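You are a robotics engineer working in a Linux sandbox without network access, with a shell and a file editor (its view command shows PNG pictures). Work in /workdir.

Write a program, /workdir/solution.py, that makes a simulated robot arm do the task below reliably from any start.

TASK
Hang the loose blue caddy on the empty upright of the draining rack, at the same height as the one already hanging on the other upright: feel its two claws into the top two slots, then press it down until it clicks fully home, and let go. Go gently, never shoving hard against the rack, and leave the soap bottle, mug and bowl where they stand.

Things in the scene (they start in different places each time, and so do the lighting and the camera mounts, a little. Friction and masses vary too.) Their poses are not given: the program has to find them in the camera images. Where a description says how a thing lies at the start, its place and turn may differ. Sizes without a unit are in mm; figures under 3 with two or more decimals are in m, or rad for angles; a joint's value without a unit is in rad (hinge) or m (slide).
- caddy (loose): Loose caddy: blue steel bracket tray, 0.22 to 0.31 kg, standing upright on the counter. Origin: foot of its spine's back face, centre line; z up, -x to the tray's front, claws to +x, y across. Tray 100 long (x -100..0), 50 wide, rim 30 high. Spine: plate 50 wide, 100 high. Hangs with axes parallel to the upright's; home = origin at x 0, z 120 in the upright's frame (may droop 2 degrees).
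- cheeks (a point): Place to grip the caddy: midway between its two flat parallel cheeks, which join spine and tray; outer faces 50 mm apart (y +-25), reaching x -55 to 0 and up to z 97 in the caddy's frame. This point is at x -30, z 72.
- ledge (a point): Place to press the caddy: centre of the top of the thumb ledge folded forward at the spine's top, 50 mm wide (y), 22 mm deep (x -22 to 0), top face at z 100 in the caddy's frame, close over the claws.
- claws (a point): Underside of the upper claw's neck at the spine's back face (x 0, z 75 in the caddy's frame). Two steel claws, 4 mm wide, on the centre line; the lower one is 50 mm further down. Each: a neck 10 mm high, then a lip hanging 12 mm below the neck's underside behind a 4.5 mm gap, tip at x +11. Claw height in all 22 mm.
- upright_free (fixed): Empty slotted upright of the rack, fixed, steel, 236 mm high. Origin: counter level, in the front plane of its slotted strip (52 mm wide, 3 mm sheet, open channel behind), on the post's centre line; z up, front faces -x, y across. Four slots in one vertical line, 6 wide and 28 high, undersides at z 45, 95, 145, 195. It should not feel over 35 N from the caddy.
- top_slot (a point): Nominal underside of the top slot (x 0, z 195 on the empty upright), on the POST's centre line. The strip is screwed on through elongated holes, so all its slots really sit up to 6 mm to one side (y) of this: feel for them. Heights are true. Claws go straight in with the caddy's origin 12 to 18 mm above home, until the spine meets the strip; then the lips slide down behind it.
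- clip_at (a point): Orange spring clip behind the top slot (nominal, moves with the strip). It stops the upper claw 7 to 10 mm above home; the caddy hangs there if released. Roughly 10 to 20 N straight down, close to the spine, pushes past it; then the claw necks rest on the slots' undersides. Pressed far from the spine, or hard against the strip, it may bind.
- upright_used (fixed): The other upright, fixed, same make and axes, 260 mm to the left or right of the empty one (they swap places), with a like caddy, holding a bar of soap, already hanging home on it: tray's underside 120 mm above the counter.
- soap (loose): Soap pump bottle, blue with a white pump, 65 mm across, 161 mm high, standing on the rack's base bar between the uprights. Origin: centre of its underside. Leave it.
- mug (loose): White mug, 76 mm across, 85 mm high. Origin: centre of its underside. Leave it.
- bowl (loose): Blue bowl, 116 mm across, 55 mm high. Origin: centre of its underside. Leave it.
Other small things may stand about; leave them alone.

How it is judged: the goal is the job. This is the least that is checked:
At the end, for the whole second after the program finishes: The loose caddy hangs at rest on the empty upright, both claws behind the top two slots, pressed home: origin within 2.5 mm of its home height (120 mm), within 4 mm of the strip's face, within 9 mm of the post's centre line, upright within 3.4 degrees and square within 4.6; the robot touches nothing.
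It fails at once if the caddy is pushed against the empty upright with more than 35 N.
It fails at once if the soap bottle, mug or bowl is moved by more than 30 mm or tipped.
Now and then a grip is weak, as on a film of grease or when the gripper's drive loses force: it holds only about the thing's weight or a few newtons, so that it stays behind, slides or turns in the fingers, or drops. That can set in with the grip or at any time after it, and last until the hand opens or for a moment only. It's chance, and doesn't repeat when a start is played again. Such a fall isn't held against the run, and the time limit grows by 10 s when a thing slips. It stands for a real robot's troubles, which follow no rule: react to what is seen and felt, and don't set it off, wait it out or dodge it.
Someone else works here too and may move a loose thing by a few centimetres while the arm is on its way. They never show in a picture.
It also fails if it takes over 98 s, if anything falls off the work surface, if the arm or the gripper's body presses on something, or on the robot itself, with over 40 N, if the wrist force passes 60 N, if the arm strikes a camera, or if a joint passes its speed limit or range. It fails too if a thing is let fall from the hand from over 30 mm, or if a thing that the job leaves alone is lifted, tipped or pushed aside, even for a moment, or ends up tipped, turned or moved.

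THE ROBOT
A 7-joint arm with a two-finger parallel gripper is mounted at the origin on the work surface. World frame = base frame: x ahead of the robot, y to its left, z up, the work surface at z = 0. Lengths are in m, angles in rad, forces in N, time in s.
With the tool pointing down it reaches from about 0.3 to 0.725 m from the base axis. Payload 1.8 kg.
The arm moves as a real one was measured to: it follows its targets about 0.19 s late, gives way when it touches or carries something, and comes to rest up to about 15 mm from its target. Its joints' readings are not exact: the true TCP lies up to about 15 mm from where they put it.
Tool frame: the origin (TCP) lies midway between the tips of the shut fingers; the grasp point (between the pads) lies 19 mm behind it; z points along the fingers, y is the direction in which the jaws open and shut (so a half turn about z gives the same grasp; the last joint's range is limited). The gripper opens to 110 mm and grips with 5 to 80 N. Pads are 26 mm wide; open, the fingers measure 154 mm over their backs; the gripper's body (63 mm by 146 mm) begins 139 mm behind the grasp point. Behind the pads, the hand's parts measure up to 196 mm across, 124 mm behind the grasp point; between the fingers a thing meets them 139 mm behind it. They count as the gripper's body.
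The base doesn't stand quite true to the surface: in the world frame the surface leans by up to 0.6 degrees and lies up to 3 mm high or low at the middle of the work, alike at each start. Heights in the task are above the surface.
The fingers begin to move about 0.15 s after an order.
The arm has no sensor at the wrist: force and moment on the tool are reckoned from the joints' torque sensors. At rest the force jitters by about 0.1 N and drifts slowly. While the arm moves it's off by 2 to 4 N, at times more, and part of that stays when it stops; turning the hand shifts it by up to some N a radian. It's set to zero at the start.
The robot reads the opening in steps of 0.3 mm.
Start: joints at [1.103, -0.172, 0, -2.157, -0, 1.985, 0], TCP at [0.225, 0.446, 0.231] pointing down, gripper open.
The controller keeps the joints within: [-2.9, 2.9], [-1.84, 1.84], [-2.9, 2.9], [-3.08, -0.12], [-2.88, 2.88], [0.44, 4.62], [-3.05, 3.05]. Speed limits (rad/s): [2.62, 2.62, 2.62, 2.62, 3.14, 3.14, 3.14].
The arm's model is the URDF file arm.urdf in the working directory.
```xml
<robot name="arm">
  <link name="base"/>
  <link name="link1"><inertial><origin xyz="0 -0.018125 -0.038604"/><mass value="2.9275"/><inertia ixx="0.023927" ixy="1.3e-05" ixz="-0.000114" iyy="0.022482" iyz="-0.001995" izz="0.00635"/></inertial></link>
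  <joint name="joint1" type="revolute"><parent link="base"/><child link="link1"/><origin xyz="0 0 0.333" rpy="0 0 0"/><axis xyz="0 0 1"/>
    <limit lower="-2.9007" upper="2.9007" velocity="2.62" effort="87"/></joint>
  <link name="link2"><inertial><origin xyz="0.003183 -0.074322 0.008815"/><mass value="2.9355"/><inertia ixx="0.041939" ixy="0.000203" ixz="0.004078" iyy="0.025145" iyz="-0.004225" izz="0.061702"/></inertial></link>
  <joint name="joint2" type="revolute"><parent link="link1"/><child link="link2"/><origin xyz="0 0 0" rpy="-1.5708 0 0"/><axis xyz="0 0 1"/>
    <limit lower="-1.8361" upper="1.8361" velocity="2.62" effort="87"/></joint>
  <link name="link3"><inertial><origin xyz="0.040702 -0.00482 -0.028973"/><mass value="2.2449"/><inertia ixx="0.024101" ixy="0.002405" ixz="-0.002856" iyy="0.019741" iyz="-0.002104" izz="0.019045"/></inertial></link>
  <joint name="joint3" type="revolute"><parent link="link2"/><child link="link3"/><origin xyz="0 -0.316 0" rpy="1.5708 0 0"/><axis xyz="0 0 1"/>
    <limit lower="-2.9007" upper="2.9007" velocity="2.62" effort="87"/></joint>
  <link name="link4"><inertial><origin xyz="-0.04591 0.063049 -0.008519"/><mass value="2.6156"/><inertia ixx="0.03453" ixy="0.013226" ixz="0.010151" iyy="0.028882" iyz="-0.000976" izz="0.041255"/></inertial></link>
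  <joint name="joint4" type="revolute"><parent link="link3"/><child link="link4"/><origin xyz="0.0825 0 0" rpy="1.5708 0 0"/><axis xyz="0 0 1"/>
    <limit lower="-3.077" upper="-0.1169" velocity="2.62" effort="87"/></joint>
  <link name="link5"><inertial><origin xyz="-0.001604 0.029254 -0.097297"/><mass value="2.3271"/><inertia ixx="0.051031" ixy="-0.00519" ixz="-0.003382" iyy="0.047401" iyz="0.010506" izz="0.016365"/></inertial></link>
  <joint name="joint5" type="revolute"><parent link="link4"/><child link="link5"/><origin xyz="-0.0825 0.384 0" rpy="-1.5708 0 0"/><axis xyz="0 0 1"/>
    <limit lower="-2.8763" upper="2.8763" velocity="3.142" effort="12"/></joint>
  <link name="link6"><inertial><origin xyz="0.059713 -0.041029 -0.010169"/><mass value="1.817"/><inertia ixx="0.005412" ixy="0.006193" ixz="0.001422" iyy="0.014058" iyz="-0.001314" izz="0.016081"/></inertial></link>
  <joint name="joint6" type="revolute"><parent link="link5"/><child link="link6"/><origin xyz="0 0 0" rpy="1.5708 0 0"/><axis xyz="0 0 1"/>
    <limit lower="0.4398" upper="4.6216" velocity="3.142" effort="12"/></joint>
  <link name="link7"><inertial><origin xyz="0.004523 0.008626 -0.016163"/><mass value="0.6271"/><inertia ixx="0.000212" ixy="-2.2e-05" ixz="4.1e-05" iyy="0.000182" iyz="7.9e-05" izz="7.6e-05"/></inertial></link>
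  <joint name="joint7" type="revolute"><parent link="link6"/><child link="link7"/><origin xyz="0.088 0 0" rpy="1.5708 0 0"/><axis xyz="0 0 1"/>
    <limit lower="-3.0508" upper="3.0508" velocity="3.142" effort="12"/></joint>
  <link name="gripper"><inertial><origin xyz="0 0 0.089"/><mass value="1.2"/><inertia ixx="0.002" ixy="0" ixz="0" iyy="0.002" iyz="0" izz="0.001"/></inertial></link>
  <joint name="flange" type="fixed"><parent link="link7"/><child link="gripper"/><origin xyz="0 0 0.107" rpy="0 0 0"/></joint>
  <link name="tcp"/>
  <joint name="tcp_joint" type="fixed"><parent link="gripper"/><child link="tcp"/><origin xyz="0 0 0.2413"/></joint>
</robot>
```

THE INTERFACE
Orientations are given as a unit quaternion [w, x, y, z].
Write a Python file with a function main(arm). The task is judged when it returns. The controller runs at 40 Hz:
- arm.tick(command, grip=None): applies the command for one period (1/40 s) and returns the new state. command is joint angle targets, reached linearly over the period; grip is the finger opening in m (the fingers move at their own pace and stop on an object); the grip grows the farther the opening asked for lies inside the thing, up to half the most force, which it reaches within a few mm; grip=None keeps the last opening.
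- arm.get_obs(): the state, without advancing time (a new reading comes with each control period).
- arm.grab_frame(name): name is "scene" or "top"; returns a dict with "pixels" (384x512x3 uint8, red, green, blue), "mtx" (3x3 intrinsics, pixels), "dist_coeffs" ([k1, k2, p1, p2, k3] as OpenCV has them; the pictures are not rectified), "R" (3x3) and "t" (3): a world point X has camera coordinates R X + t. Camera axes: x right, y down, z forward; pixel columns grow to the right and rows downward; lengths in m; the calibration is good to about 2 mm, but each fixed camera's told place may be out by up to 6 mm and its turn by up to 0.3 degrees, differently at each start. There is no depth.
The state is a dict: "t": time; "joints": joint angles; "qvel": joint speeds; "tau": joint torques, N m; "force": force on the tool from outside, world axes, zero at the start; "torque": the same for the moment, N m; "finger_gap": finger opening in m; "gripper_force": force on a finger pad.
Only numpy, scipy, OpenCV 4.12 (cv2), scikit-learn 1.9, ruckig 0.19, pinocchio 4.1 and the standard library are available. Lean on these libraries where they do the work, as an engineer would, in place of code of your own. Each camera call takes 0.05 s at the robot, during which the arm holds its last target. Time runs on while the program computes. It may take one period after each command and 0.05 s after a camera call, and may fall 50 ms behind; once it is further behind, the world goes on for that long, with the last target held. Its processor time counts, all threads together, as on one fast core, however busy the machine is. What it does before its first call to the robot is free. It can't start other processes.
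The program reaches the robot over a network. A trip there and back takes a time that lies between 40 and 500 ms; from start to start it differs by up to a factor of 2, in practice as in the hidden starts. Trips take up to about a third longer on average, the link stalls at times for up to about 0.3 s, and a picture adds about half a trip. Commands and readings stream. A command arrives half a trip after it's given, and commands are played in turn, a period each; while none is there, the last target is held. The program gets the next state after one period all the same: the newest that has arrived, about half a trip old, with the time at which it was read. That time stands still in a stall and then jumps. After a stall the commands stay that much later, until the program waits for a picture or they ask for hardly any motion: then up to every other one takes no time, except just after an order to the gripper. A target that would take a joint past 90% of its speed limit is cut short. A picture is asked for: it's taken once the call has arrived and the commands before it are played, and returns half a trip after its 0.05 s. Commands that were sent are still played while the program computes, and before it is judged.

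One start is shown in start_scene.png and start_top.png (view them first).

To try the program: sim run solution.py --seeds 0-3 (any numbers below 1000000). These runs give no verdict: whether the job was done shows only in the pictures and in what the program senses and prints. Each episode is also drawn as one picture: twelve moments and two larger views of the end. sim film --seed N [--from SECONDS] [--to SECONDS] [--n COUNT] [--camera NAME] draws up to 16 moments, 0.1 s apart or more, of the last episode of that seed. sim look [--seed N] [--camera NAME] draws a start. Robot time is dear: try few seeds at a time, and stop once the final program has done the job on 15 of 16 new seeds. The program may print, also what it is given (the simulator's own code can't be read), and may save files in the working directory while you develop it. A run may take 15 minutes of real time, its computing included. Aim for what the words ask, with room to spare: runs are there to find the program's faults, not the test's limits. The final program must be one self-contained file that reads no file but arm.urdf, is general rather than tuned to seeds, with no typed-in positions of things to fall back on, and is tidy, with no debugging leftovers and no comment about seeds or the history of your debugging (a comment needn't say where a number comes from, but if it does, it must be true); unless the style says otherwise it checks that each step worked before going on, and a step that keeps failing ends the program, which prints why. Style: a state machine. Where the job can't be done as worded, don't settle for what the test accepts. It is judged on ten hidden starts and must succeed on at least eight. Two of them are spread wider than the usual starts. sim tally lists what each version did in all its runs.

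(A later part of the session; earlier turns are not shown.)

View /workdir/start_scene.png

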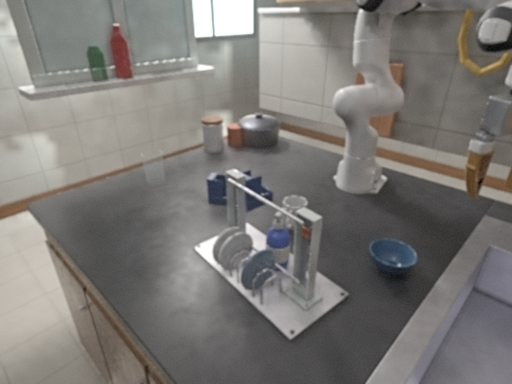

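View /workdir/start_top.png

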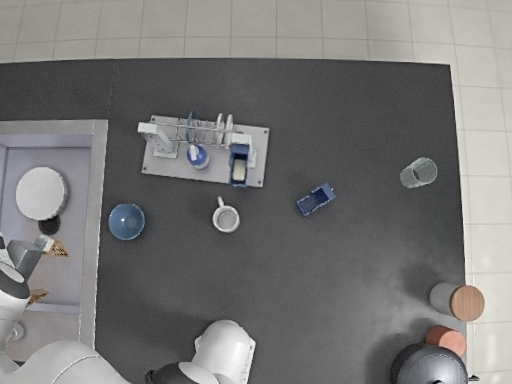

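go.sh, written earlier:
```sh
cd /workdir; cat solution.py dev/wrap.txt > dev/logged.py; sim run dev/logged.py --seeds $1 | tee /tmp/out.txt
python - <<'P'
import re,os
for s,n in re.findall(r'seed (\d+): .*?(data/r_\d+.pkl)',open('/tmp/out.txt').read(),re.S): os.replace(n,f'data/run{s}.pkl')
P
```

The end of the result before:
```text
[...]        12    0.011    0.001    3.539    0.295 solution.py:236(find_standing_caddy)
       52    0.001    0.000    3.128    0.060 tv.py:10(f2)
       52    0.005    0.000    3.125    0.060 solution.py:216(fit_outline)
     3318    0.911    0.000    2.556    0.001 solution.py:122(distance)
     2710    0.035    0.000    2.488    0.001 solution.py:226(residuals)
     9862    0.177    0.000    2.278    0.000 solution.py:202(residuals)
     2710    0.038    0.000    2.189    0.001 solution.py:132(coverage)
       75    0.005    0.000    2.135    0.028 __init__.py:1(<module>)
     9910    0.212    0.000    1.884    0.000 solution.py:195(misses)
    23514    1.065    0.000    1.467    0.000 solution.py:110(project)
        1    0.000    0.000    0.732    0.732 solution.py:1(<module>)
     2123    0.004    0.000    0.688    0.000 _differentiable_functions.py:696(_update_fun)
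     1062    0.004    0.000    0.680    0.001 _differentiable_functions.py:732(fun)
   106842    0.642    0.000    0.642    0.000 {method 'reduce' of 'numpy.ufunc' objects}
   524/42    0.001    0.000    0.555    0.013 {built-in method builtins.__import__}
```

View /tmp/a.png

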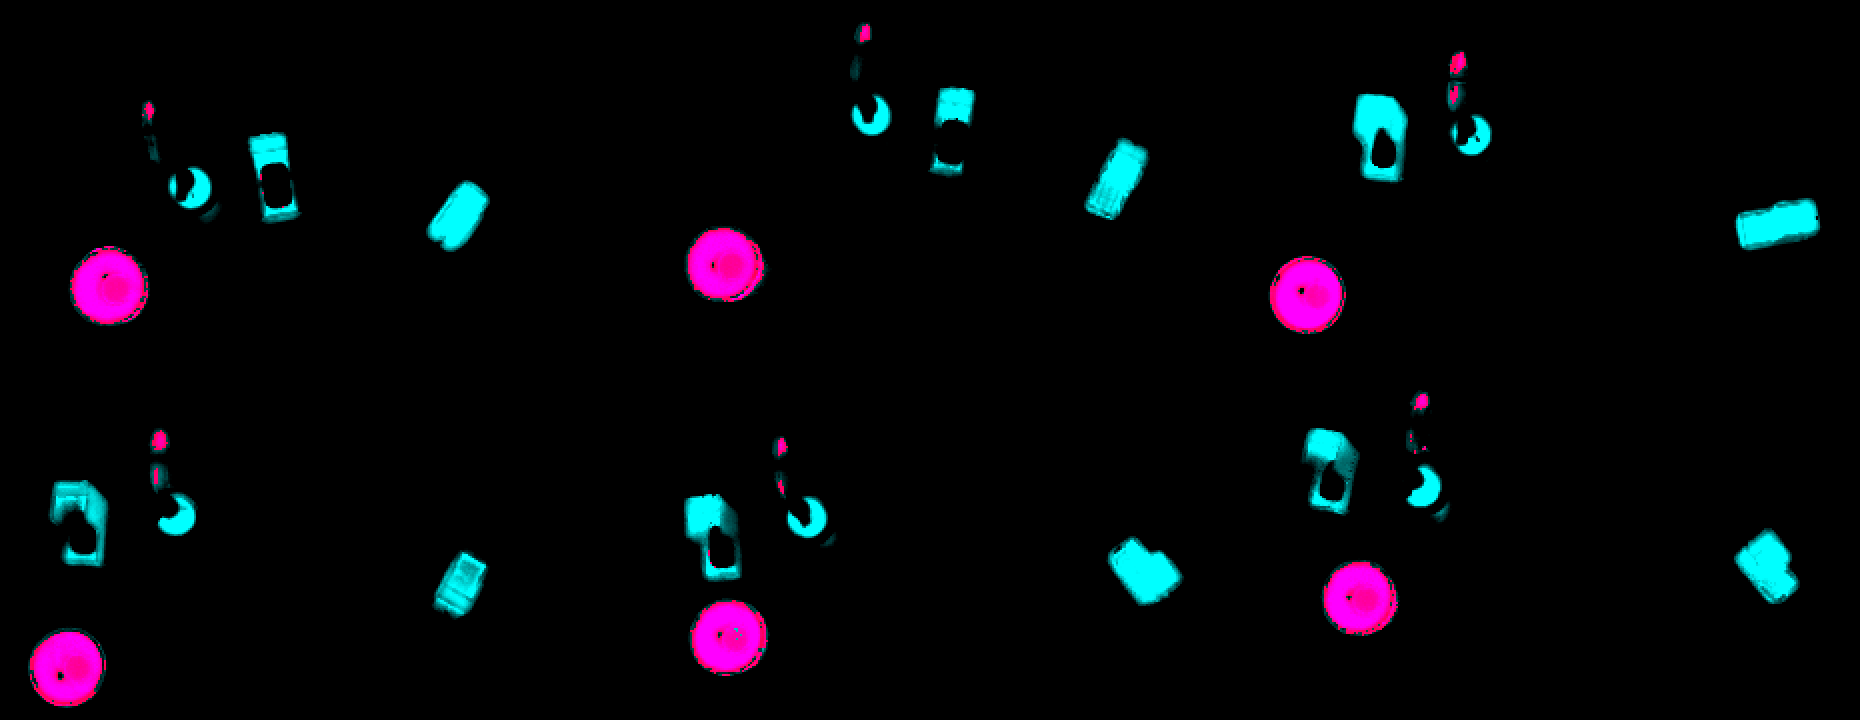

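```bash
cd /workdir; python - <<'E'
s=open('solution.py').read()
def rep(a,b):
    global s
    assert s.count(a)==1,a
    s=s.replace(a,b)
rep('''        blueness = (blue - (red + green) / 2) / (blue + 40)
        self.blue = np.clip((blueness - np.median(blueness[::4, ::4]) - 0.08) / 0.14, 0, 1)
''','''        self.blue = soft_mask((blue - (red + green) / 2) / (blue + 40), 0.15, 0.28)
''')
rep('''class View:''','''def soft_mask(tint, faint, full):
    """0..1 mask of a tint, measured against its local strength so that lighting hardly moves the outline."""
    tint = tint - np.median(tint[::4, ::4])
    strength = np.clip(cv2.dilate(cv2.blur(tint, (3, 3)), np.ones((5, 5))), faint, full)
    return np.clip((tint / strength - 0.28) / 0.42, 0, 1)


class View:''')
a=s.index('    slope = np.array(np.gradient(plan))');b=s.index('    return best[1] if best[0] > 0.35')
s=s[:a]+'''    slope = np.dstack(np.gradient(plan))
    slope /= np.linalg.norm(slope, axis=2, keepdims=True) + 0.04
    best = (0.0, None)
    for yaw in np.arange(-48, 49, 3) * DEG:
        turn = pose(yaw=yaw)
        cells = np.round(place(turn, PLATE_RIM[:, :3])[:, :2] / cell).astype(int) + half
        template = np.zeros((2 * half + 1, 2 * half + 1, 2), np.float32)
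        template[tuple(cells.T)] = -place(turn, PLATE_RIM[:, 3:])[:, :2] / len(cells)
        _, score, _, (column, row) = cv2.minMaxLoc(cv2.matchTemplate(slope, template, cv2.TM_CCORR))
        if score > best[0]:
            best = (score, np.r_[grid[row + half, column + half, :2], yaw])
'''+s[b:]
rep('np.arange(0.1, 1.05, cell), np.arange(-0.75, 0.75, cell)','np.arange(0.1, 1.1, cell), np.arange(-0.8, 0.8, cell)')
a=s.index('        for yaw in yaws[dips');b=s.index('# ---------------------------------------------------------------- arm')
s=s[:a]+'''        dips = yaws[dips[np.argsort(spill[dips])[:3]]]
        for yaw in [dips[0], dips[0] + np.pi] + [other for other in dips if abs(np.sin(other - dips[0])) > 0.3]:
            x, _, mismatch = fit_outline(top, top.blue, shapes_at, [0, 0, yaw], [0.1, 0.1, 10],
                                         lambda p: usable(p) & ~at(top.teal, p), 6)
            ledge, hollow = (sample(top.grey, top.project(place(caddy_at(x), spots))).mean() for spots in (LEDGE, HOLLOW))
            score = mismatch - 0.1 * np.clip(np.log(ledge / hollow), -0.6, 0.6)
            DBG.append((round(float(score),3),round(float(mismatch),3),round(float(x[2]%6.28),2)))
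            if mismatch < 0.22 and score < best[0]:
                best = (score, caddy_at(x))
    return best[1]

DBG=[]
'''+s[b:]
rep('best = (0.22, None)','best = (np.inf, None)')
rep('CHEEKS = np','''LEDGE = box((-16, -11, -6), (-15, 0, 15), (100,))
HOLLOW = box((-44, -37, -30), (-12, 0, 12), (97,))
CHEEKS = np''')
open('solution.py','w').write(s)
E
sed -i 's/^solution.fit_outline=f2//;s/M=\[\];j=/DBG.clear();j=/;s/j.rack.translation,pin.*/j.side,sorted(DBG))/' dev/tv.py;OMP_NUM_THREADS=1 OPENBLAS_NUM_THREADS=1 python dev/tv.py && bash dev/go.sh 0
```

```text
0 look 1.05 1 [(0.02, 0.08, 5.04), (0.178, 0.218, 2.04)]
1 look 1.03 1 [(0.017, 0.077, 2.32), (0.21, 0.214, 5.56)]
2 look 1.06 1 [(0.02, 0.08, 5.99), (0.168, 0.217, 2.77)]
3 look 1.01 1 [(0.011, 0.071, 5.41), (0.149, 0.182, 2.2)]
4 look 1.04 1 [(0.054, 0.109, 3.29), (0.286, 0.272, 0.24)]
5 look 1.07 -1 [(0.048, 0.108, 4.93), (0.189, 0.211, 1.89)]
6 look 1.29 -1 [(0.08, 0.114, 2.68), (0.245, 0.253, 5.9), (0.747, 0.707, 5.29), (0.822, 0.762, 3.09), (0.952, 0.934, 2.22)]
7 look 1.08 1 [(0.003, 0.063, 5.19), (0.21, 0.233, 2.19)]
8 look 1.09 -1 [(0.023, 0.083, 4.78), (0.154, 0.209, 1.72)]
9 look 1.12 -1 [(0.029, 0.089, 3.65), (0.27, 0.277, 1.06), (0.288, 0.282, 0.59)]
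10 look 1.3 1 [(0.036, 0.086, 1.32), (0.198, 0.209, 4.34), (0.22, 0.197, 6.03), (0.243, 0.219, 3.54), (0.271, 0.248, 0.31), (0.272, 0.255, 3.07)]
11 look 1.09 -1 [(0.018, 0.078, 0.88), (0.259, 0.262, 3.95), (0.27, 0.284, 3.51)]
seed 0: ran (34.86 s, 0.93 s of it while the program computed)
  peaks (forces smoothed over 0.04 s; joint_speed as a share of its limit): {'wrist_N': 12.89, 'joint_speed': 0.37}
  printed:
      0.0 s  survey
      0.0 s  look
      6.7 s  grasp
     10.8 s  carry
     15.5 s  sight
    sight [5.3 6.1 5.8] 0.03894014192992728 [3.1 2.7 2.9 5.3] 0.09452022350472088
     16.2 s  touch
    touch [  3.8 -11.7 212.9   5.6  58.6   1.5] [3.8 3.2 3.4] [-0.2  0.9  1.4]
     20.2 s  search
     22.0 s  insert
    slot [  5.4  -5.1 219.8   7.4  61.8   2.5]
     22.5 s  seat
    seated [ 14.4  -4.4 221.1   3.3   8.6  17.6]
    lowered [ 14.1  -4.6 213.6  -0.2  13.2  29.1]
    tugged [ 12.4  -4.5 211.7  -0.6  18.3  30.3]
     28.4 s  press
    pressed [ 13.1  -4.6 202.6  -3.6  22.7  35.5] [ 1.8  0.5 11.4]
    relaxed [ 13.6  -4.7 203.5  -3.7  22.   36.5] [1.7 0.6 4.8]
     30.8 s  release
    data/r_10098733.pkl
seed 0 drawn, picture: /workdir/pics/film_15_0.png
1 run
```

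```bash
cd /workdir; cat > dev/pl.py <<'E'
import sys,pickle;sys.path.insert(0,'.')
from solution import *
from plot import plot
d=pickle.load(open(f'data/run{sys.argv[1]}.pkl','rb'));L=d['log']
if len(sys.argv)>2 and sys.argv[2]=='all':
    class A:
        def get_obs(s):return L[0]
    r=Robot(A());G=lambda k:np.array([l[k] for l in L]);P=lambda k:np.array([r.fk(q).translation for q in G(k)])*1e3
    plot(G('t'),[('p',P('joints')),('err',(P('joints')-np.roll(P('des'),4,0)).clip(-15,15)),('F',G('force')),('bias',G('bias')),('gap,gf',np.c_[G('finger_gap')*1e3,G('gripper_force')])],'/tmp/a.png',G('tag'),W=1500,H=190)
else:
    t0,t1=(float(x) for x in sys.argv[2:4]) if len(sys.argv)>3 else (0,999)
    L=[l for l in L if l['feel'] is not None and t0<l['t']<t1];G=lambda k:np.array([l[k] for l in L]);f=G('feel')
    plot(G('t'),[(n,f[:,:2,k]*1e3) for k,n in enumerate('xyz')]+[('rpy',np.degrees(f[:,0,3:])),('load',f[:,3,:3]),('effort',f[:,2]*[1,1,1,10,10,10])],'/tmp/a.png',G('tag'),W=1500,H=180)
E
python dev/pl.py 0 all; cp /tmp/a.png /tmp/b.png; python dev/pl.py 0
cat > dev/pics.py <<'E'
import sys,pickle;sys.path.insert(0,'.')
from solution import *
rows=[]
for sd in sys.argv[1:]:
  d=pickle.load(open(f'data/run{sd}.pkl','rb'))
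  class A:
    def get_obs(s):return d['log'][0]
  r=Robot(A());out=[]
  for p in d['pics'][2:]:
    v=View(p['frame'],d['corr'][p['name']]);T=r.fk(np.array(p['state']['joints']));u=v.project(T.translation-[0,0,.03 if p['tag'] in('sight','look') else .09]).astype(int)-45;u=np.clip(u,0,[422,294])
    im=cv2.resize(p['frame']['pixels'][u[1]:u[1]+90,u[0]:u[0]+90,::-1],(360,360),interpolation=cv2.INTER_CUBIC)
    for q in v.project(place(T,finger_shapes(p['state']['finger_gap']))): cv2.polylines(im,[cv2.convexHull(((q-u+.5)*4).astype(np.int32))],True,(0,255,0))
    cv2.putText(im,sd+' '+p['tag'],(3,14),0,.5,(0,255,255));out.append(im)
  out+=[im*0]*(-len(out)%6);rows+=[np.hstack(out[k:k+6]) for k in range(0,len(out),6)]
cv2.imwrite('/tmp/c.png',np.vstack(rows))
E
python dev/pics.py 0
```

View /tmp/a.png

View /tmp/b.png

View /tmp/c.png

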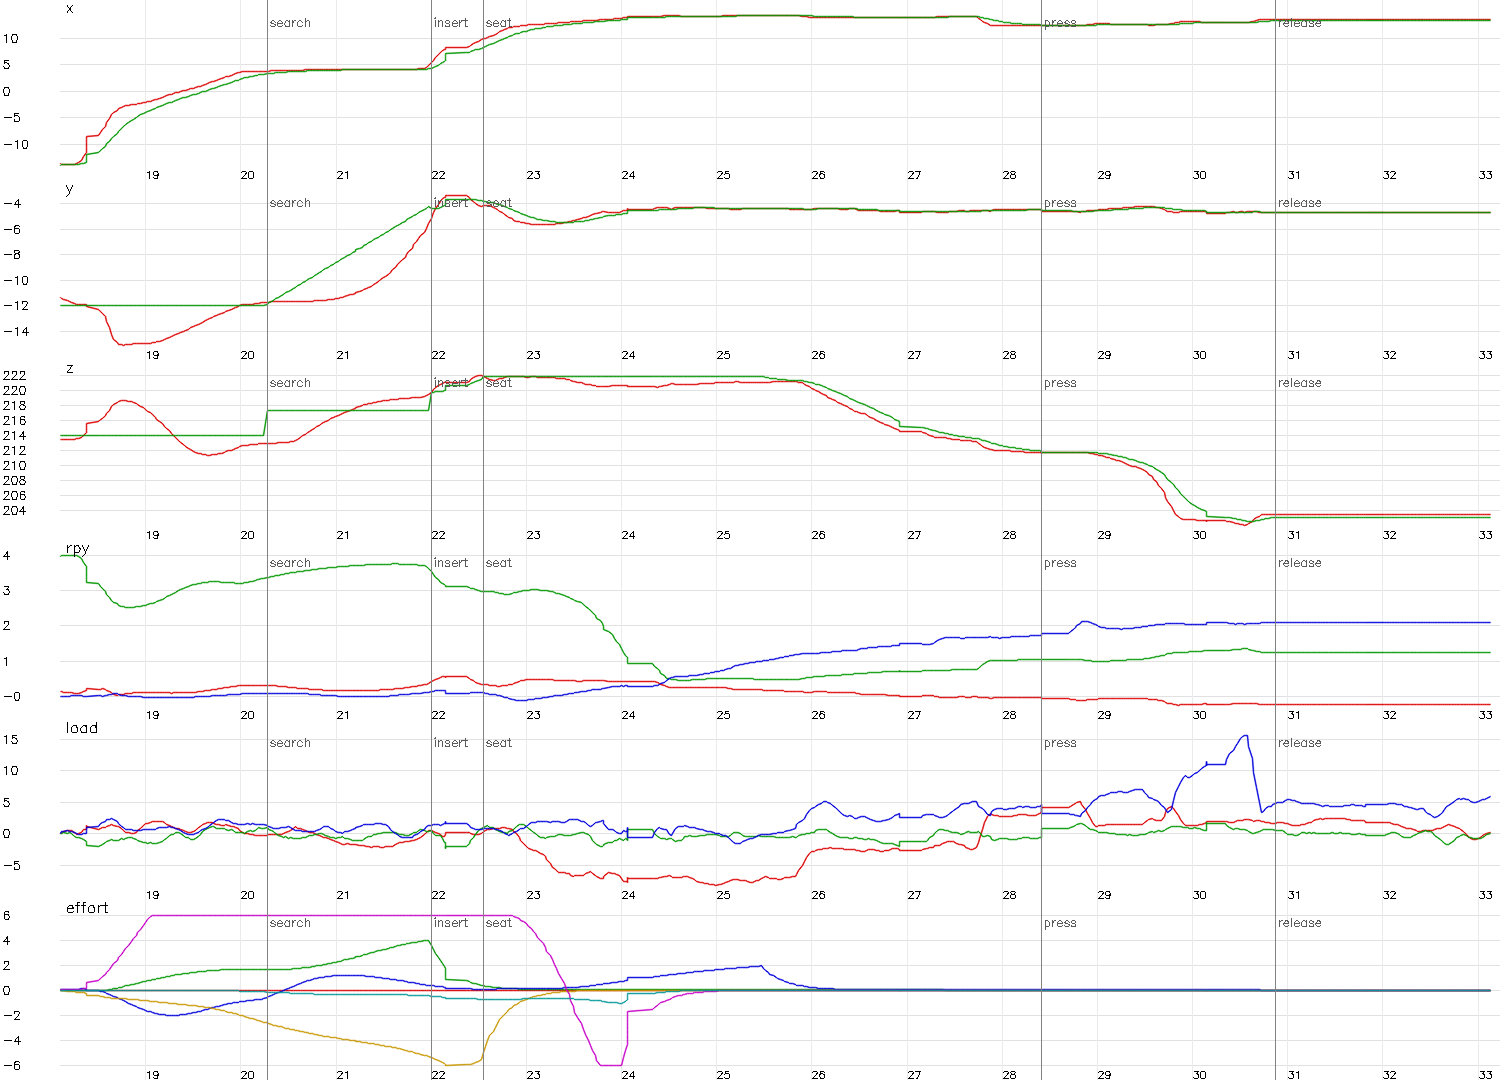

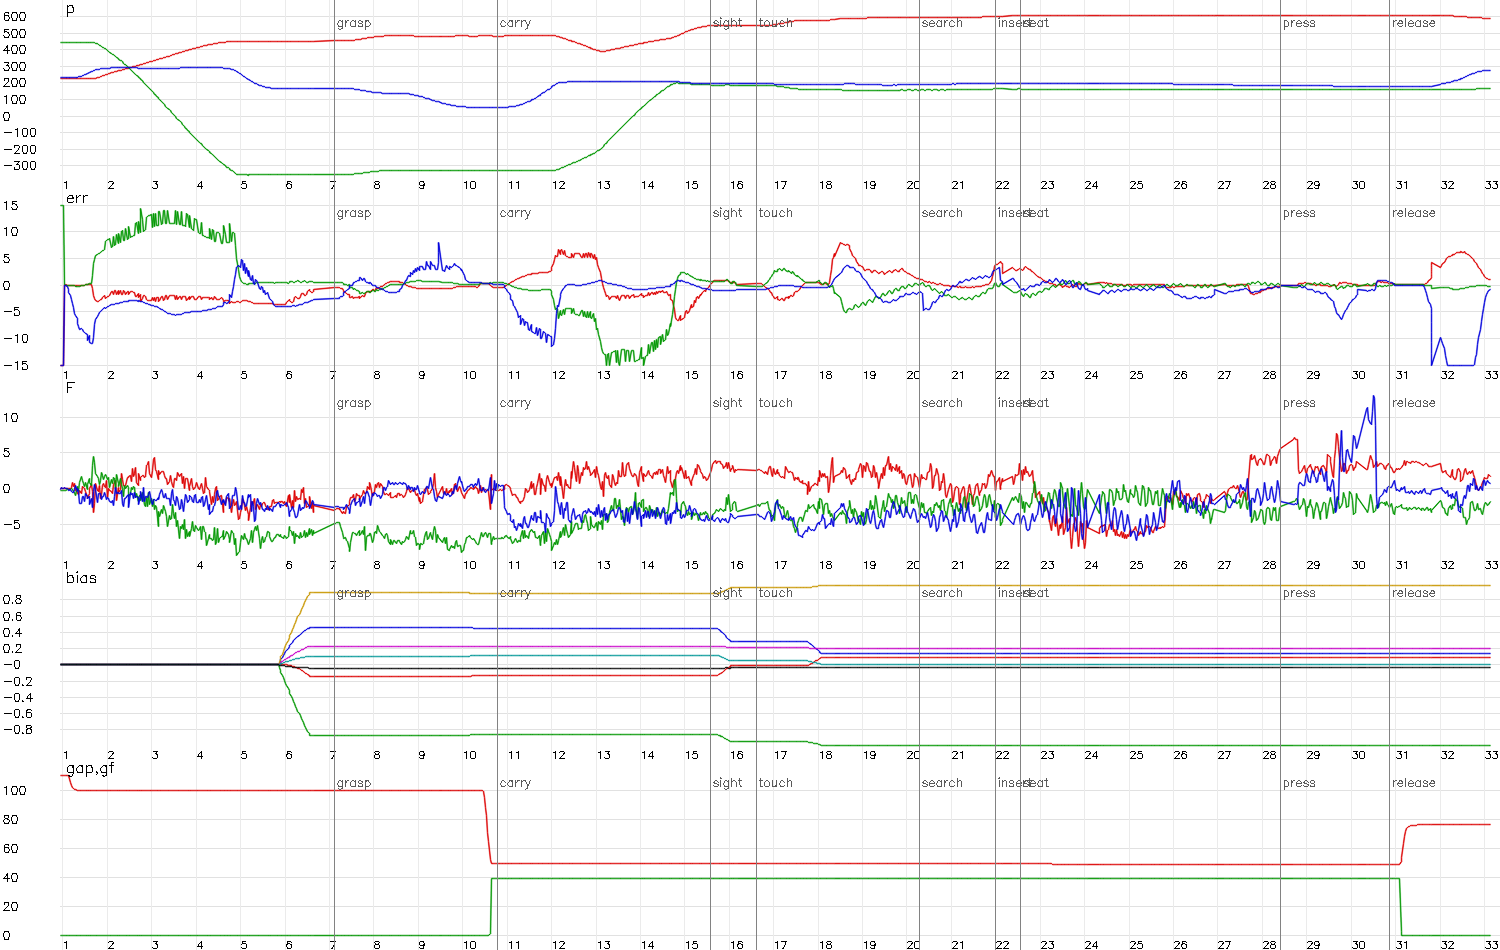

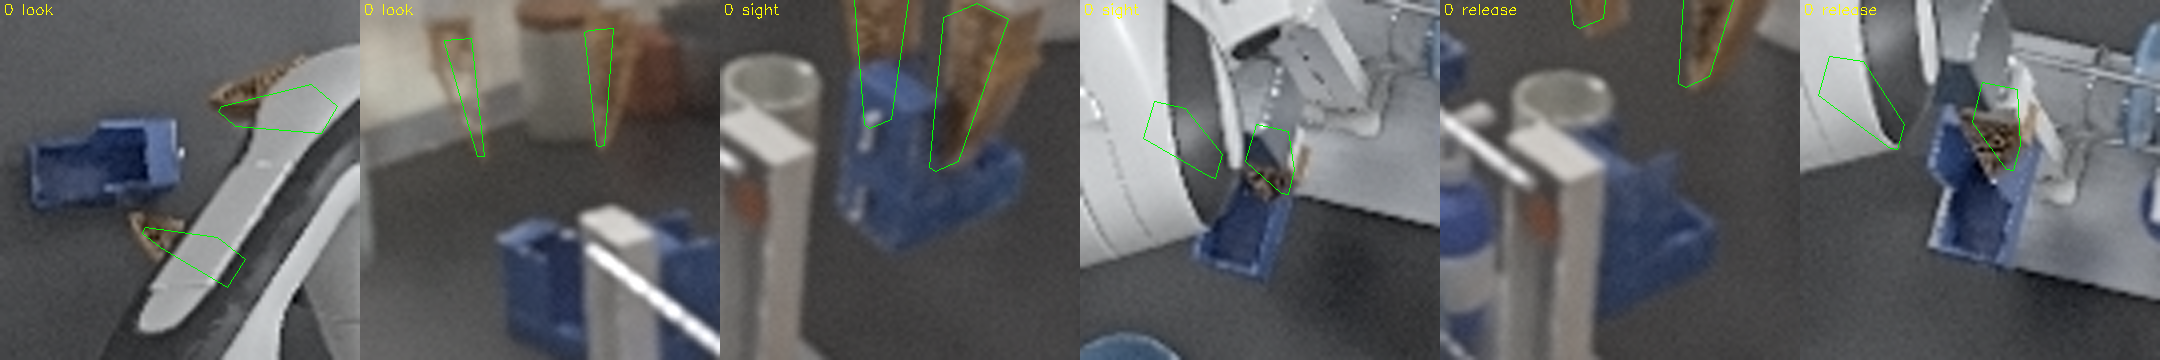

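```bash
cd /workdir; sed -i 's/22 \* DEG \* np.cross/29 * DEG * np.cross/' solution.py; bash dev/go.sh 1,5,8 ; python dev/pics.py 1 5 8
```

View /tmp/c.png

```text
seed 1: ran (38.6 s, 0.89 s of it while the program computed)
  peaks (forces smoothed over 0.04 s; joint_speed as a share of its limit): {'wrist_N': 12.75, 'joint_speed': 0.52}
  printed:
      0.0 s  survey
      0.0 s  look
      6.8 s  grasp
     11.7 s  carry
     17.1 s  sight
    sight [ 9.1  7.8 -2.7] 2.6458117665908425 [ 5.1  1.5  3.2 26.1] 0.07967466323936774
     17.8 s  touch
    touch [ 14.3 -12.2 214.    0.6  55.    0.3] [14.3  2.7  8.1] [ 0.7  1.2 -0.3]
     24.1 s  search
     24.3 s  insert
    slot [ 15.7 -12.1 214.3   0.7  54.7   0.2]
     24.6 s  seat
    seated [ 21.1 -13.4 222.7  -0.7   8.7   4.9]
    lowered [ 20.5 -14.9 209.3  -5.9  17.8   6.4]
    tugged [  5.1 -16.5 196.8 -10.9  61.    6.3]
     30.6 s  press
    pressed [-31.7 -38.6  83.2 -55.3 208.1  -2.7] [ 3.1 -1.1  8.6]
    relaxed [-28.9 -40.6  85.  -56.7 202.7  -2.4] [0.9 0.1 4.1]
     34.7 s  release
    data/r_11406817.pkl
seed 5: ran (34.88 s, 1.01 s of it while the program computed)
  peaks (forces smoothed over 0.04 s; joint_speed as a share of its limit): {'wrist_N': 11.12, 'joint_speed': 0.45}
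  printed:
      0.0 s  survey
      0.0 s  look
      7.7 s  grasp
     12.0 s  carry
     16.2 s  sight
    sight [-2.5  1.1 -3. ] -1.0126155053850594 [ 4.   4.3  3.1 15.3] 0.03618020712569582
     16.9 s  touch
    touch [ -5.3 -12.6 217.8  -1.1  48.6   0.2] [-5.3 -5.4 -3.7] [-1.7 -0.5  0.3]
     20.3 s  search
     22.5 s  insert
    slot [ -4.   -2.9 208.9   3.   72.    1.6]
     22.7 s  seat
    seated [  6.2  -1.2 213.8   3.   12.   -2.7]
    lowered [  5.9  -0.8 203.9   3.4  19.1   0.5]
    tugged [  3.8  -0.6 202.3   4.4  25.6   1.5]
     28.6 s  press
    pressed [  4.   -0.4 194.2   6.2  31.    2.1] [-1.5 -1.8 11.5]
    relaxed [  4.6  -0.9 195.1   5.5  29.8   2.4] [0.6 0.3 1.6]
     30.8 s  release
    data/r_10194420.pkl
seed 8: ran (48.87 s, 0.94 s of it while the program computed)
  peaks (forces smoothed over 0.04 s; joint_speed as a share of its limit): {'wrist_N': 11.33, 'joint_speed': 0.5}; upsets: ['caddy was moved 16 mm at 6.3 s']
  printed:
      0.0 s  survey
      0.0 s  look
      7.4 s  grasp
     12.2 s  carry
     16.3 s  sight
    sight [-0.8  0.3 -1.7] -1.9905166735357047 [4.2 2.9 3.  8.7] 0.0768122782804202
     17.0 s  touch
    touch [ -5.9 -12.6 217.5  -0.8  49.2   0.4] [-5.9 -3.9 -3.9] [-2.2 -1.  -0.5]
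     20.4 s  search
     33.2 s  insert
    slot [ -4.5 -11.6 218.5   5.3  69.    5.5]
     36.7 s  seat
    seated [  5.2 -10.7 211.3  20.4  14.3  -5.2]
    lowered [  4.7 -10.4 207.5  21.3  18.   -2.9]
    tugged [  2.7 -10.  205.6  22.7  24.3  -1.1]
     42.6 s  press
    pressed [  3.   -9.8 197.4  24.5  30.    0.7] [ 0.8 -0.2 11.1]
    relaxed [  3.6 -10.1 198.3  24.3  28.9   1.1] [1.6 0.1 2. ]
     44.8 s  release
    data/r_10339777.pkl
seed 1 drawn, picture: /workdir/pics/film_18_1.png
seed 5 drawn, picture: /workdir/pics/film_18_5.png
seed 8 drawn, picture: /workdir/pics/film_18_8.png
3 run
```

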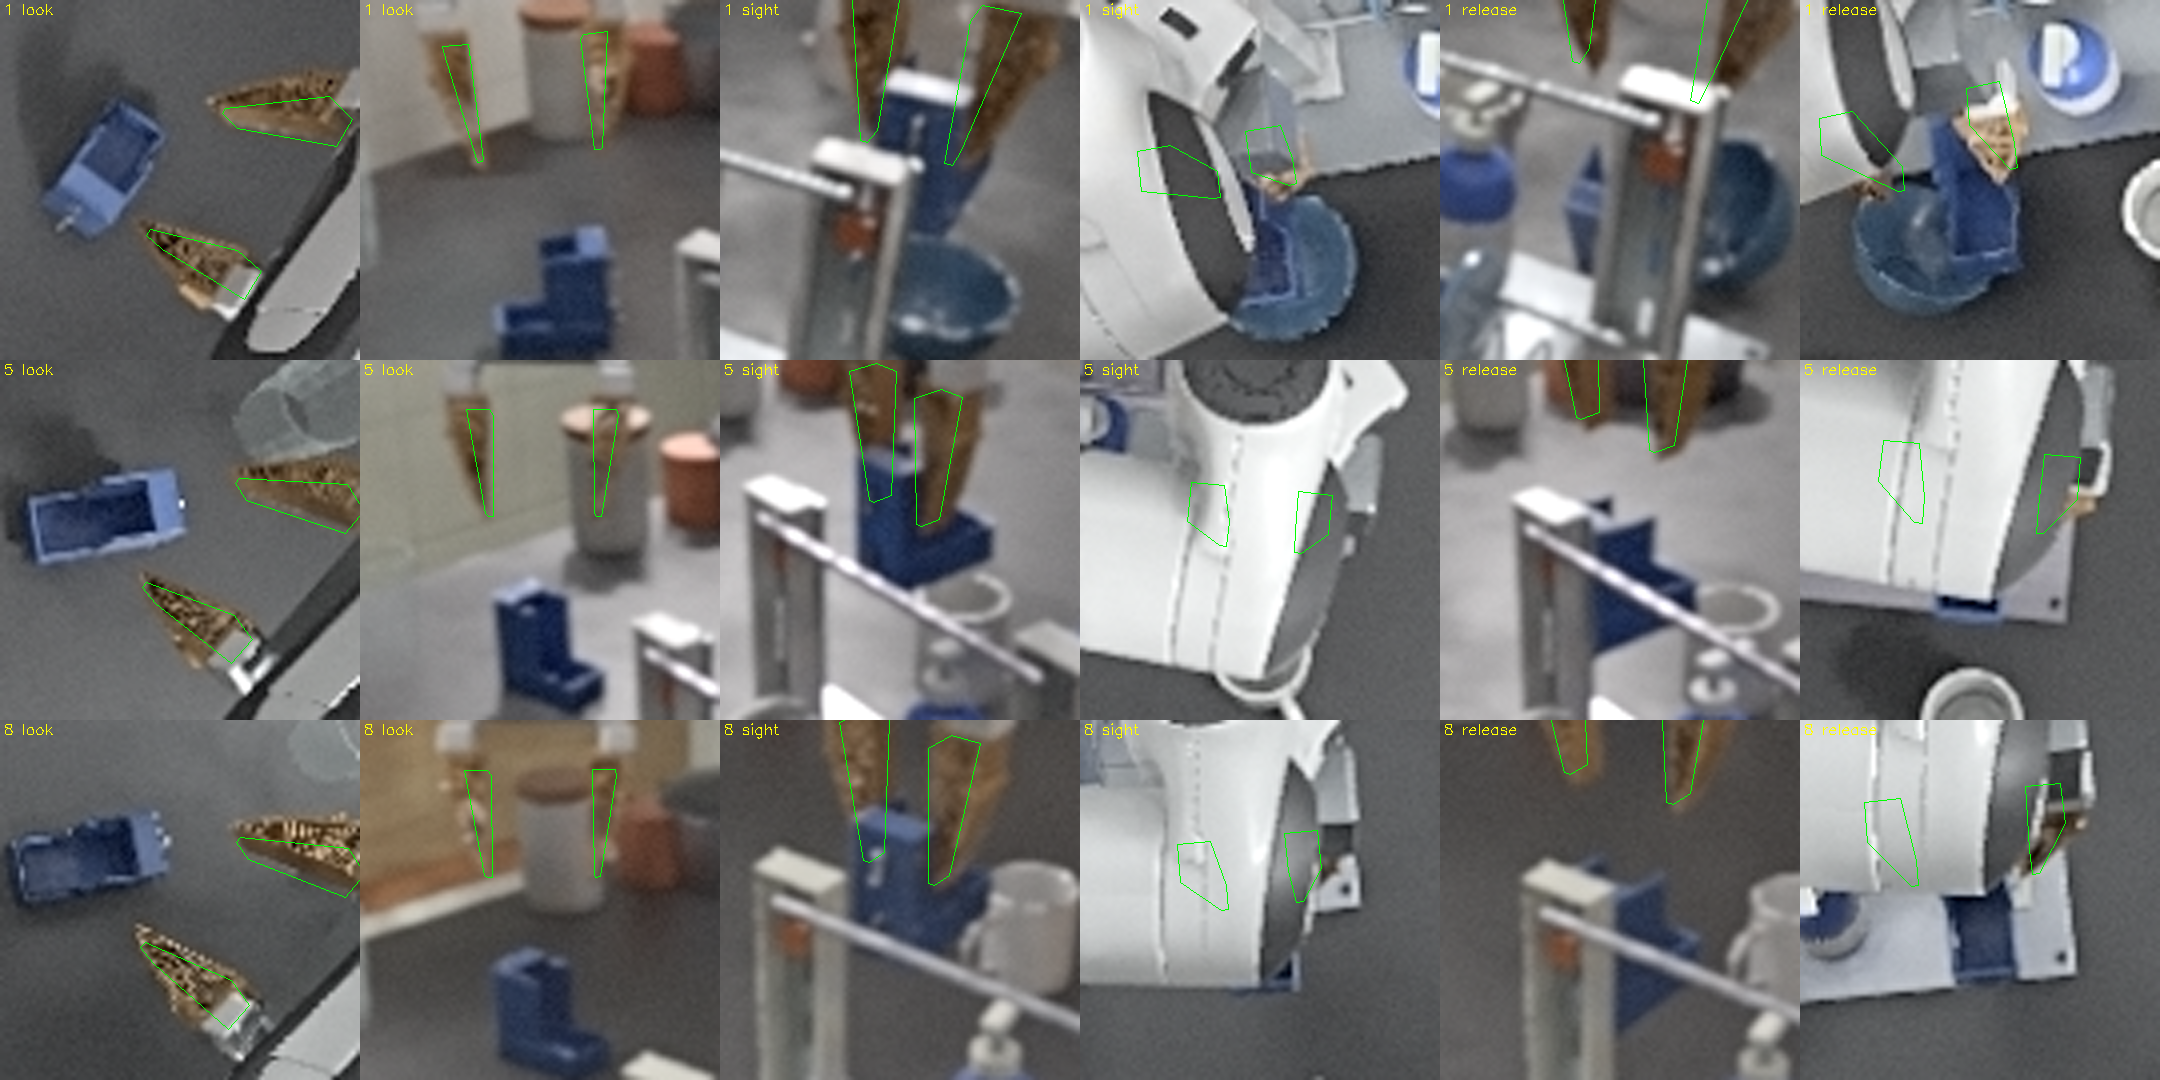

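```bash
cd /workdir; cat > dev/id2.py <<'E'
import sys,pickle;sys.path.insert(0,'.')
from solution import *
from scipy.signal import savgol_filter as sg
np.set_printoptions(precision=2,suppress=True,linewidth=150)
M=pin.buildModelFromUrdf('arm.urdf');D=M.createData();FL=M.getFrameId('gripper');F=M.getFrameId('tcp')
for f in('run0','run1','run5','run8','e1_6407'):
    L=pickle.load(open(f'data/{f}.pkl','rb'))['log'];L=[l for l in L if l['tag'] in('look','grasp','carry','sight','up','hover','down','lift','front','free')];G=lambda k:np.array([l[k] for l in L])
    q,qd,tau=G('joints'),G('qvel'),G('tau');qdd=sg(qd,5,2,deriv=1,delta=.025,axis=0)
    J=np.array([pin.computeFrameJacobian(M,D,x,FL,pin.LOCAL_WORLD_ALIGNED).copy() for x in q]);dyn=np.array([pin.rnea(M,D,*x).copy() for x in zip(q,qd,qdd)])
    y=tau-dyn+np.einsum('nij,ni->nj',J,np.c_[G('force'),G('torque')]);out=[]
    for j in range(7):
        m=(np.abs(qd[:,j])>.008)&(np.abs(qdd[:,j])<.8);X=np.c_[np.sign(qd[m,j]),qd[m,j],np.ones(m.sum()),qdd[m,j],J[m,2,j]]
        r=least_squares(lambda p:np.r_[X@p-y[m,j],.3*p[[1,3,4]]],np.zeros(5),loss='soft_l1',f_scale=.1);out.append(np.r_[r.x,np.median(np.abs(r.fun)),m.sum()])
    print(f);print(np.array(out).T)
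E
python dev/id2.py; python dev/pl.py 8
```

View /tmp/a.png

```text
run0
[[  0.73   1.24   0.45   0.64   0.72   0.76   0.33]
 [  0.37  -0.75  -0.12   0.56   0.54   0.08   0.02]
 [ -0.06  -0.83  -0.12  -1.25   0.18   1.32   0.  ]
 [ -0.13   0.2   -0.02   0.02   0.42   0.11   0.06]
 [  0.     0.5    0.01   5.01 -17.29 -13.72   0.  ]
 [  0.09   0.11   0.11   0.11   0.06   0.05   0.03]
 [301.   412.    62.   446.   218.   342.   309.  ]]
run1
[[  0.65   1.19   0.43   0.61   0.72   0.8    0.29]
 [  0.5   -0.78   0.01   1.     0.76   0.08   0.05]
 [ -0.02   0.15   0.01   1.22   0.08   1.17   0.01]
 [ -0.17   0.04   0.21  -0.09   0.19   0.04   0.06]
 [  0.     2.57  -0.13  -0.22 -25.76 -11.65   0.  ]
 [  0.09   0.19   0.35   0.14   0.06   0.11   0.03]
 [370.   507.    42.   516.   249.   480.   345.  ]]
run5
[[  0.82   1.41   0.41   0.67   0.71   0.73   0.33]
 [  0.13  -1.15  -0.13   0.81   0.42   0.1    0.02]
 [ -0.15  -0.31  -0.2   -1.36   0.18   1.35  -0.  ]
 [ -0.13   0.24  -0.38  -0.01   0.24   0.12   0.06]
 [  0.     1.4    0.01   5.4  -16.12 -14.41   0.  ]
 [  0.15   0.14   0.13   0.15   0.06   0.05   0.03]
 [274.   444.    55.   466.   260.   434.   302.  ]]
run8
[[  0.9    1.31   0.55   0.54   0.6    0.76   0.33]
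 [  0.    -1.01  -0.11   1.26   0.89   0.02   0.04]
 [ -0.14  -0.45  -0.21  -0.82   0.27   1.3   -0.  ]
 [ -0.04   0.03   0.1    0.04   0.38   0.11   0.06]
 [  0.     1.17   0.01   4.14 -17.74 -14.03   0.  ]
 [  0.12   0.15   0.14   0.15   0.06   0.06   0.03]
 [286.   414.    54.   426.   239.   400.   302.  ]]
e1_6407
[[  0.87   1.03   0.64   0.78   1.73   0.76   0.32]
 [  0.29   0.36   0.35  -0.17  -0.51   0.12   0.06]
 [ -0.03  -0.54   0.08  -0.24  -0.68   0.1    0.  ]
 [ -0.21  -0.12   0.02  -0.06   0.04   0.04   0.04]
 [  0.     1.12  -0.05   2.67   0.    -0.     0.  ]
 [  0.1    0.14   0.13   0.07   0.04   0.05   0.03]
 [379.   552.   161.   629.    32.   458.   395.  ]]
```

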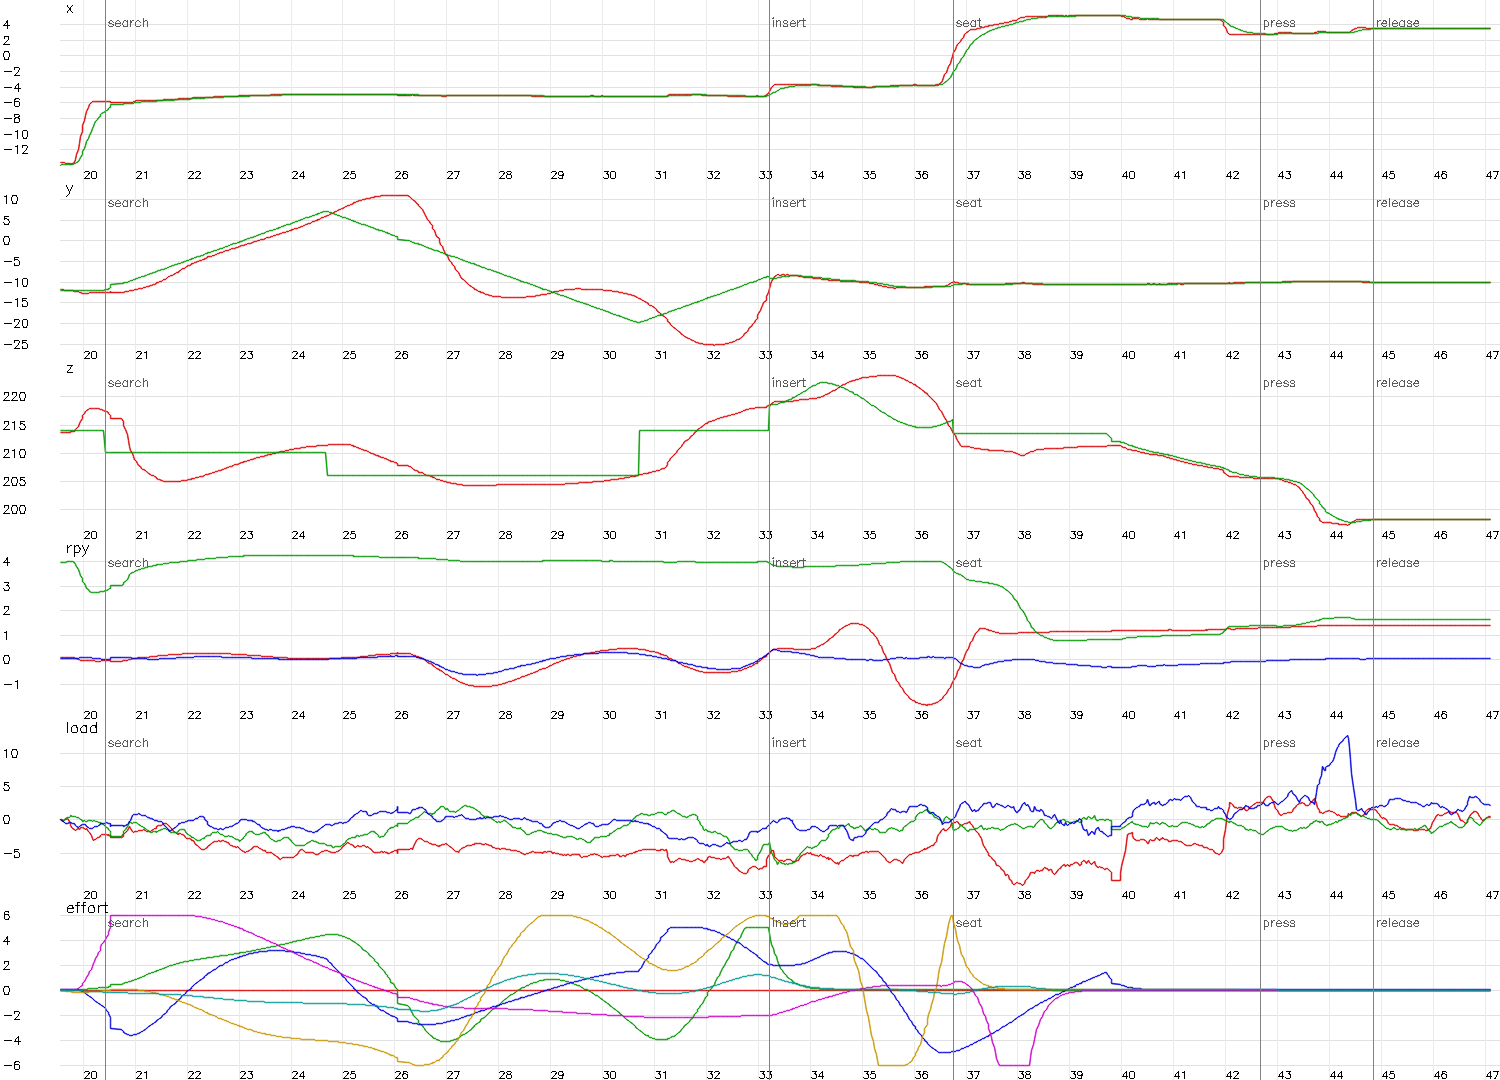

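```bash
cd /workdir; cat > dev/fake.py <<'E'
"""Offline arm: impedance + Coulomb joint friction + claw tip against a plane."""
import numpy as np,pinocchio as pin
from collections import deque
class Fake:
    KQ=np.diag([40.,30,50,25,35,25,10]);DQ=np.diag([4.,6,5,5,3,2,1]);KX=np.diag([400.]*3+[15.]*3);DX=np.diag([37.]*3+[2.]*3)
    def __init__(s,q,delay=4,fs=1,mu=.3):
        s.M=pin.buildModelFromUrdf('arm.urdf');s.D=s.M.createData();s.FL=s.M.getFrameId('gripper');s.F=s.M.getFrameId('tcp')
        s.q=np.array(q,float);s.v=np.zeros(7);s.c=s.q.copy();s.Q=deque([s.q.copy()]*delay);s.t=0;s.Fc=np.array([.8,1.2,.6,.72,.78,.76,.32])*fs;s.plane=None;s.mu=mu;s.f=np.zeros(3);s.lam=np.zeros(10);s.bias=np.array([0,1.,0,-.9,-.2,0,0])
    def get_obs(s): return dict(t=s.t,joints=s.q.copy(),force=s.f.copy(),finger_gap=.049,gripper_force=40)
    def tick(s,c,g=None):
        s.Q.append(np.array(c));c=s.Q.popleft();n=6;h=.025/n
        J=pin.computeFrameJacobian(s.M,s.D,s.q,s.FL,pin.LOCAL_WORLD_ALIGNED);K=s.KQ+J.T@s.KX@J;Dm=s.DQ+J.T@s.DX@J+np.eye(7)*.15
        Mm=pin.crba(s.M,s.D,s.q)+np.eye(7)*.12;Ai=np.linalg.inv(Mm+h*Dm);R=np.eye(7)
        if s.plane is not None:
            U,pt,x0=s.plane;pin.framesForwardKinematics(s.M,s.D,s.q);T=s.D.oMf[s.F].copy();p=T.act(pt);Jt=pin.computeFrameJacobian(s.M,s.D,s.q,s.F,pin.LOCAL_WORLD_ALIGNED)
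            Jp=U.rotation.T@(Jt[:3]-pin.skew(p-T.translation)@Jt[3:]);gap=x0-U.actInv(p)[0];R=np.vstack([R,Jp])
        W=R@Ai@R.T*h;l=s.lam[:len(R)]
        for k in range(n):
            cc=s.c+(c-s.c)*(k+1)/n;v0=Ai@(Mm@s.v+h*(K@(cc-s.q)+s.bias));b=R@v0
            for it in range(8):
                for j in range(7): l[j]=min(max(l[j]-(b[j]+W[j]@l)/W[j,j],-s.Fc[j]),s.Fc[j])
                if len(R)>7:
                    l[7]=min(0,l[7]-(b[7]+W[7]@l-gap/h*(1 if gap>0 else .2))/W[7,7]);l[8:]-=(b[8:]+W[8:]@l)/max(W[8,8],W[9,9]);m=np.hypot(*l[8:])
                    if m>-s.mu*l[7]: l[8:]*=-s.mu*l[7]/m
            s.v=v0+Ai@R.T@l*h;s.q=s.q+h*s.v
            if len(R)>7: gap-=h*Jp[0]@s.v;s.f=U.rotation@l[7:]
        s.c=c;s.t+=.025;return s.get_obs()
E
cat > dev/val.py <<'E'
import pickle,sys;sys.path.insert(0,'.')
from solution import *
from fake import Fake
from plot import plot
L=pickle.load(open('data/e2.pkl','rb'));f=Fake(L[0]['joints'],delay=3);f.bias=np.array([0,1.2,0,-.8,-.15,0,0]);r=Robot(f)
Q=[f.tick(l['cmd'])['joints'] for l in L][130:];L=L[130:]
P=lambda Q:np.array([r.fk(np.array(q)).translation for q in Q])*1e3
a,b=P(Q),P([l['joints'] for l in L]);plot(np.arange(len(L))*.025,[(n,np.c_[b[:,k],a[:,k]]) for k,n in enumerate('xyz')],'/tmp/a.png',W=1500)
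E
python dev/val.py
```

View /tmp/a.png

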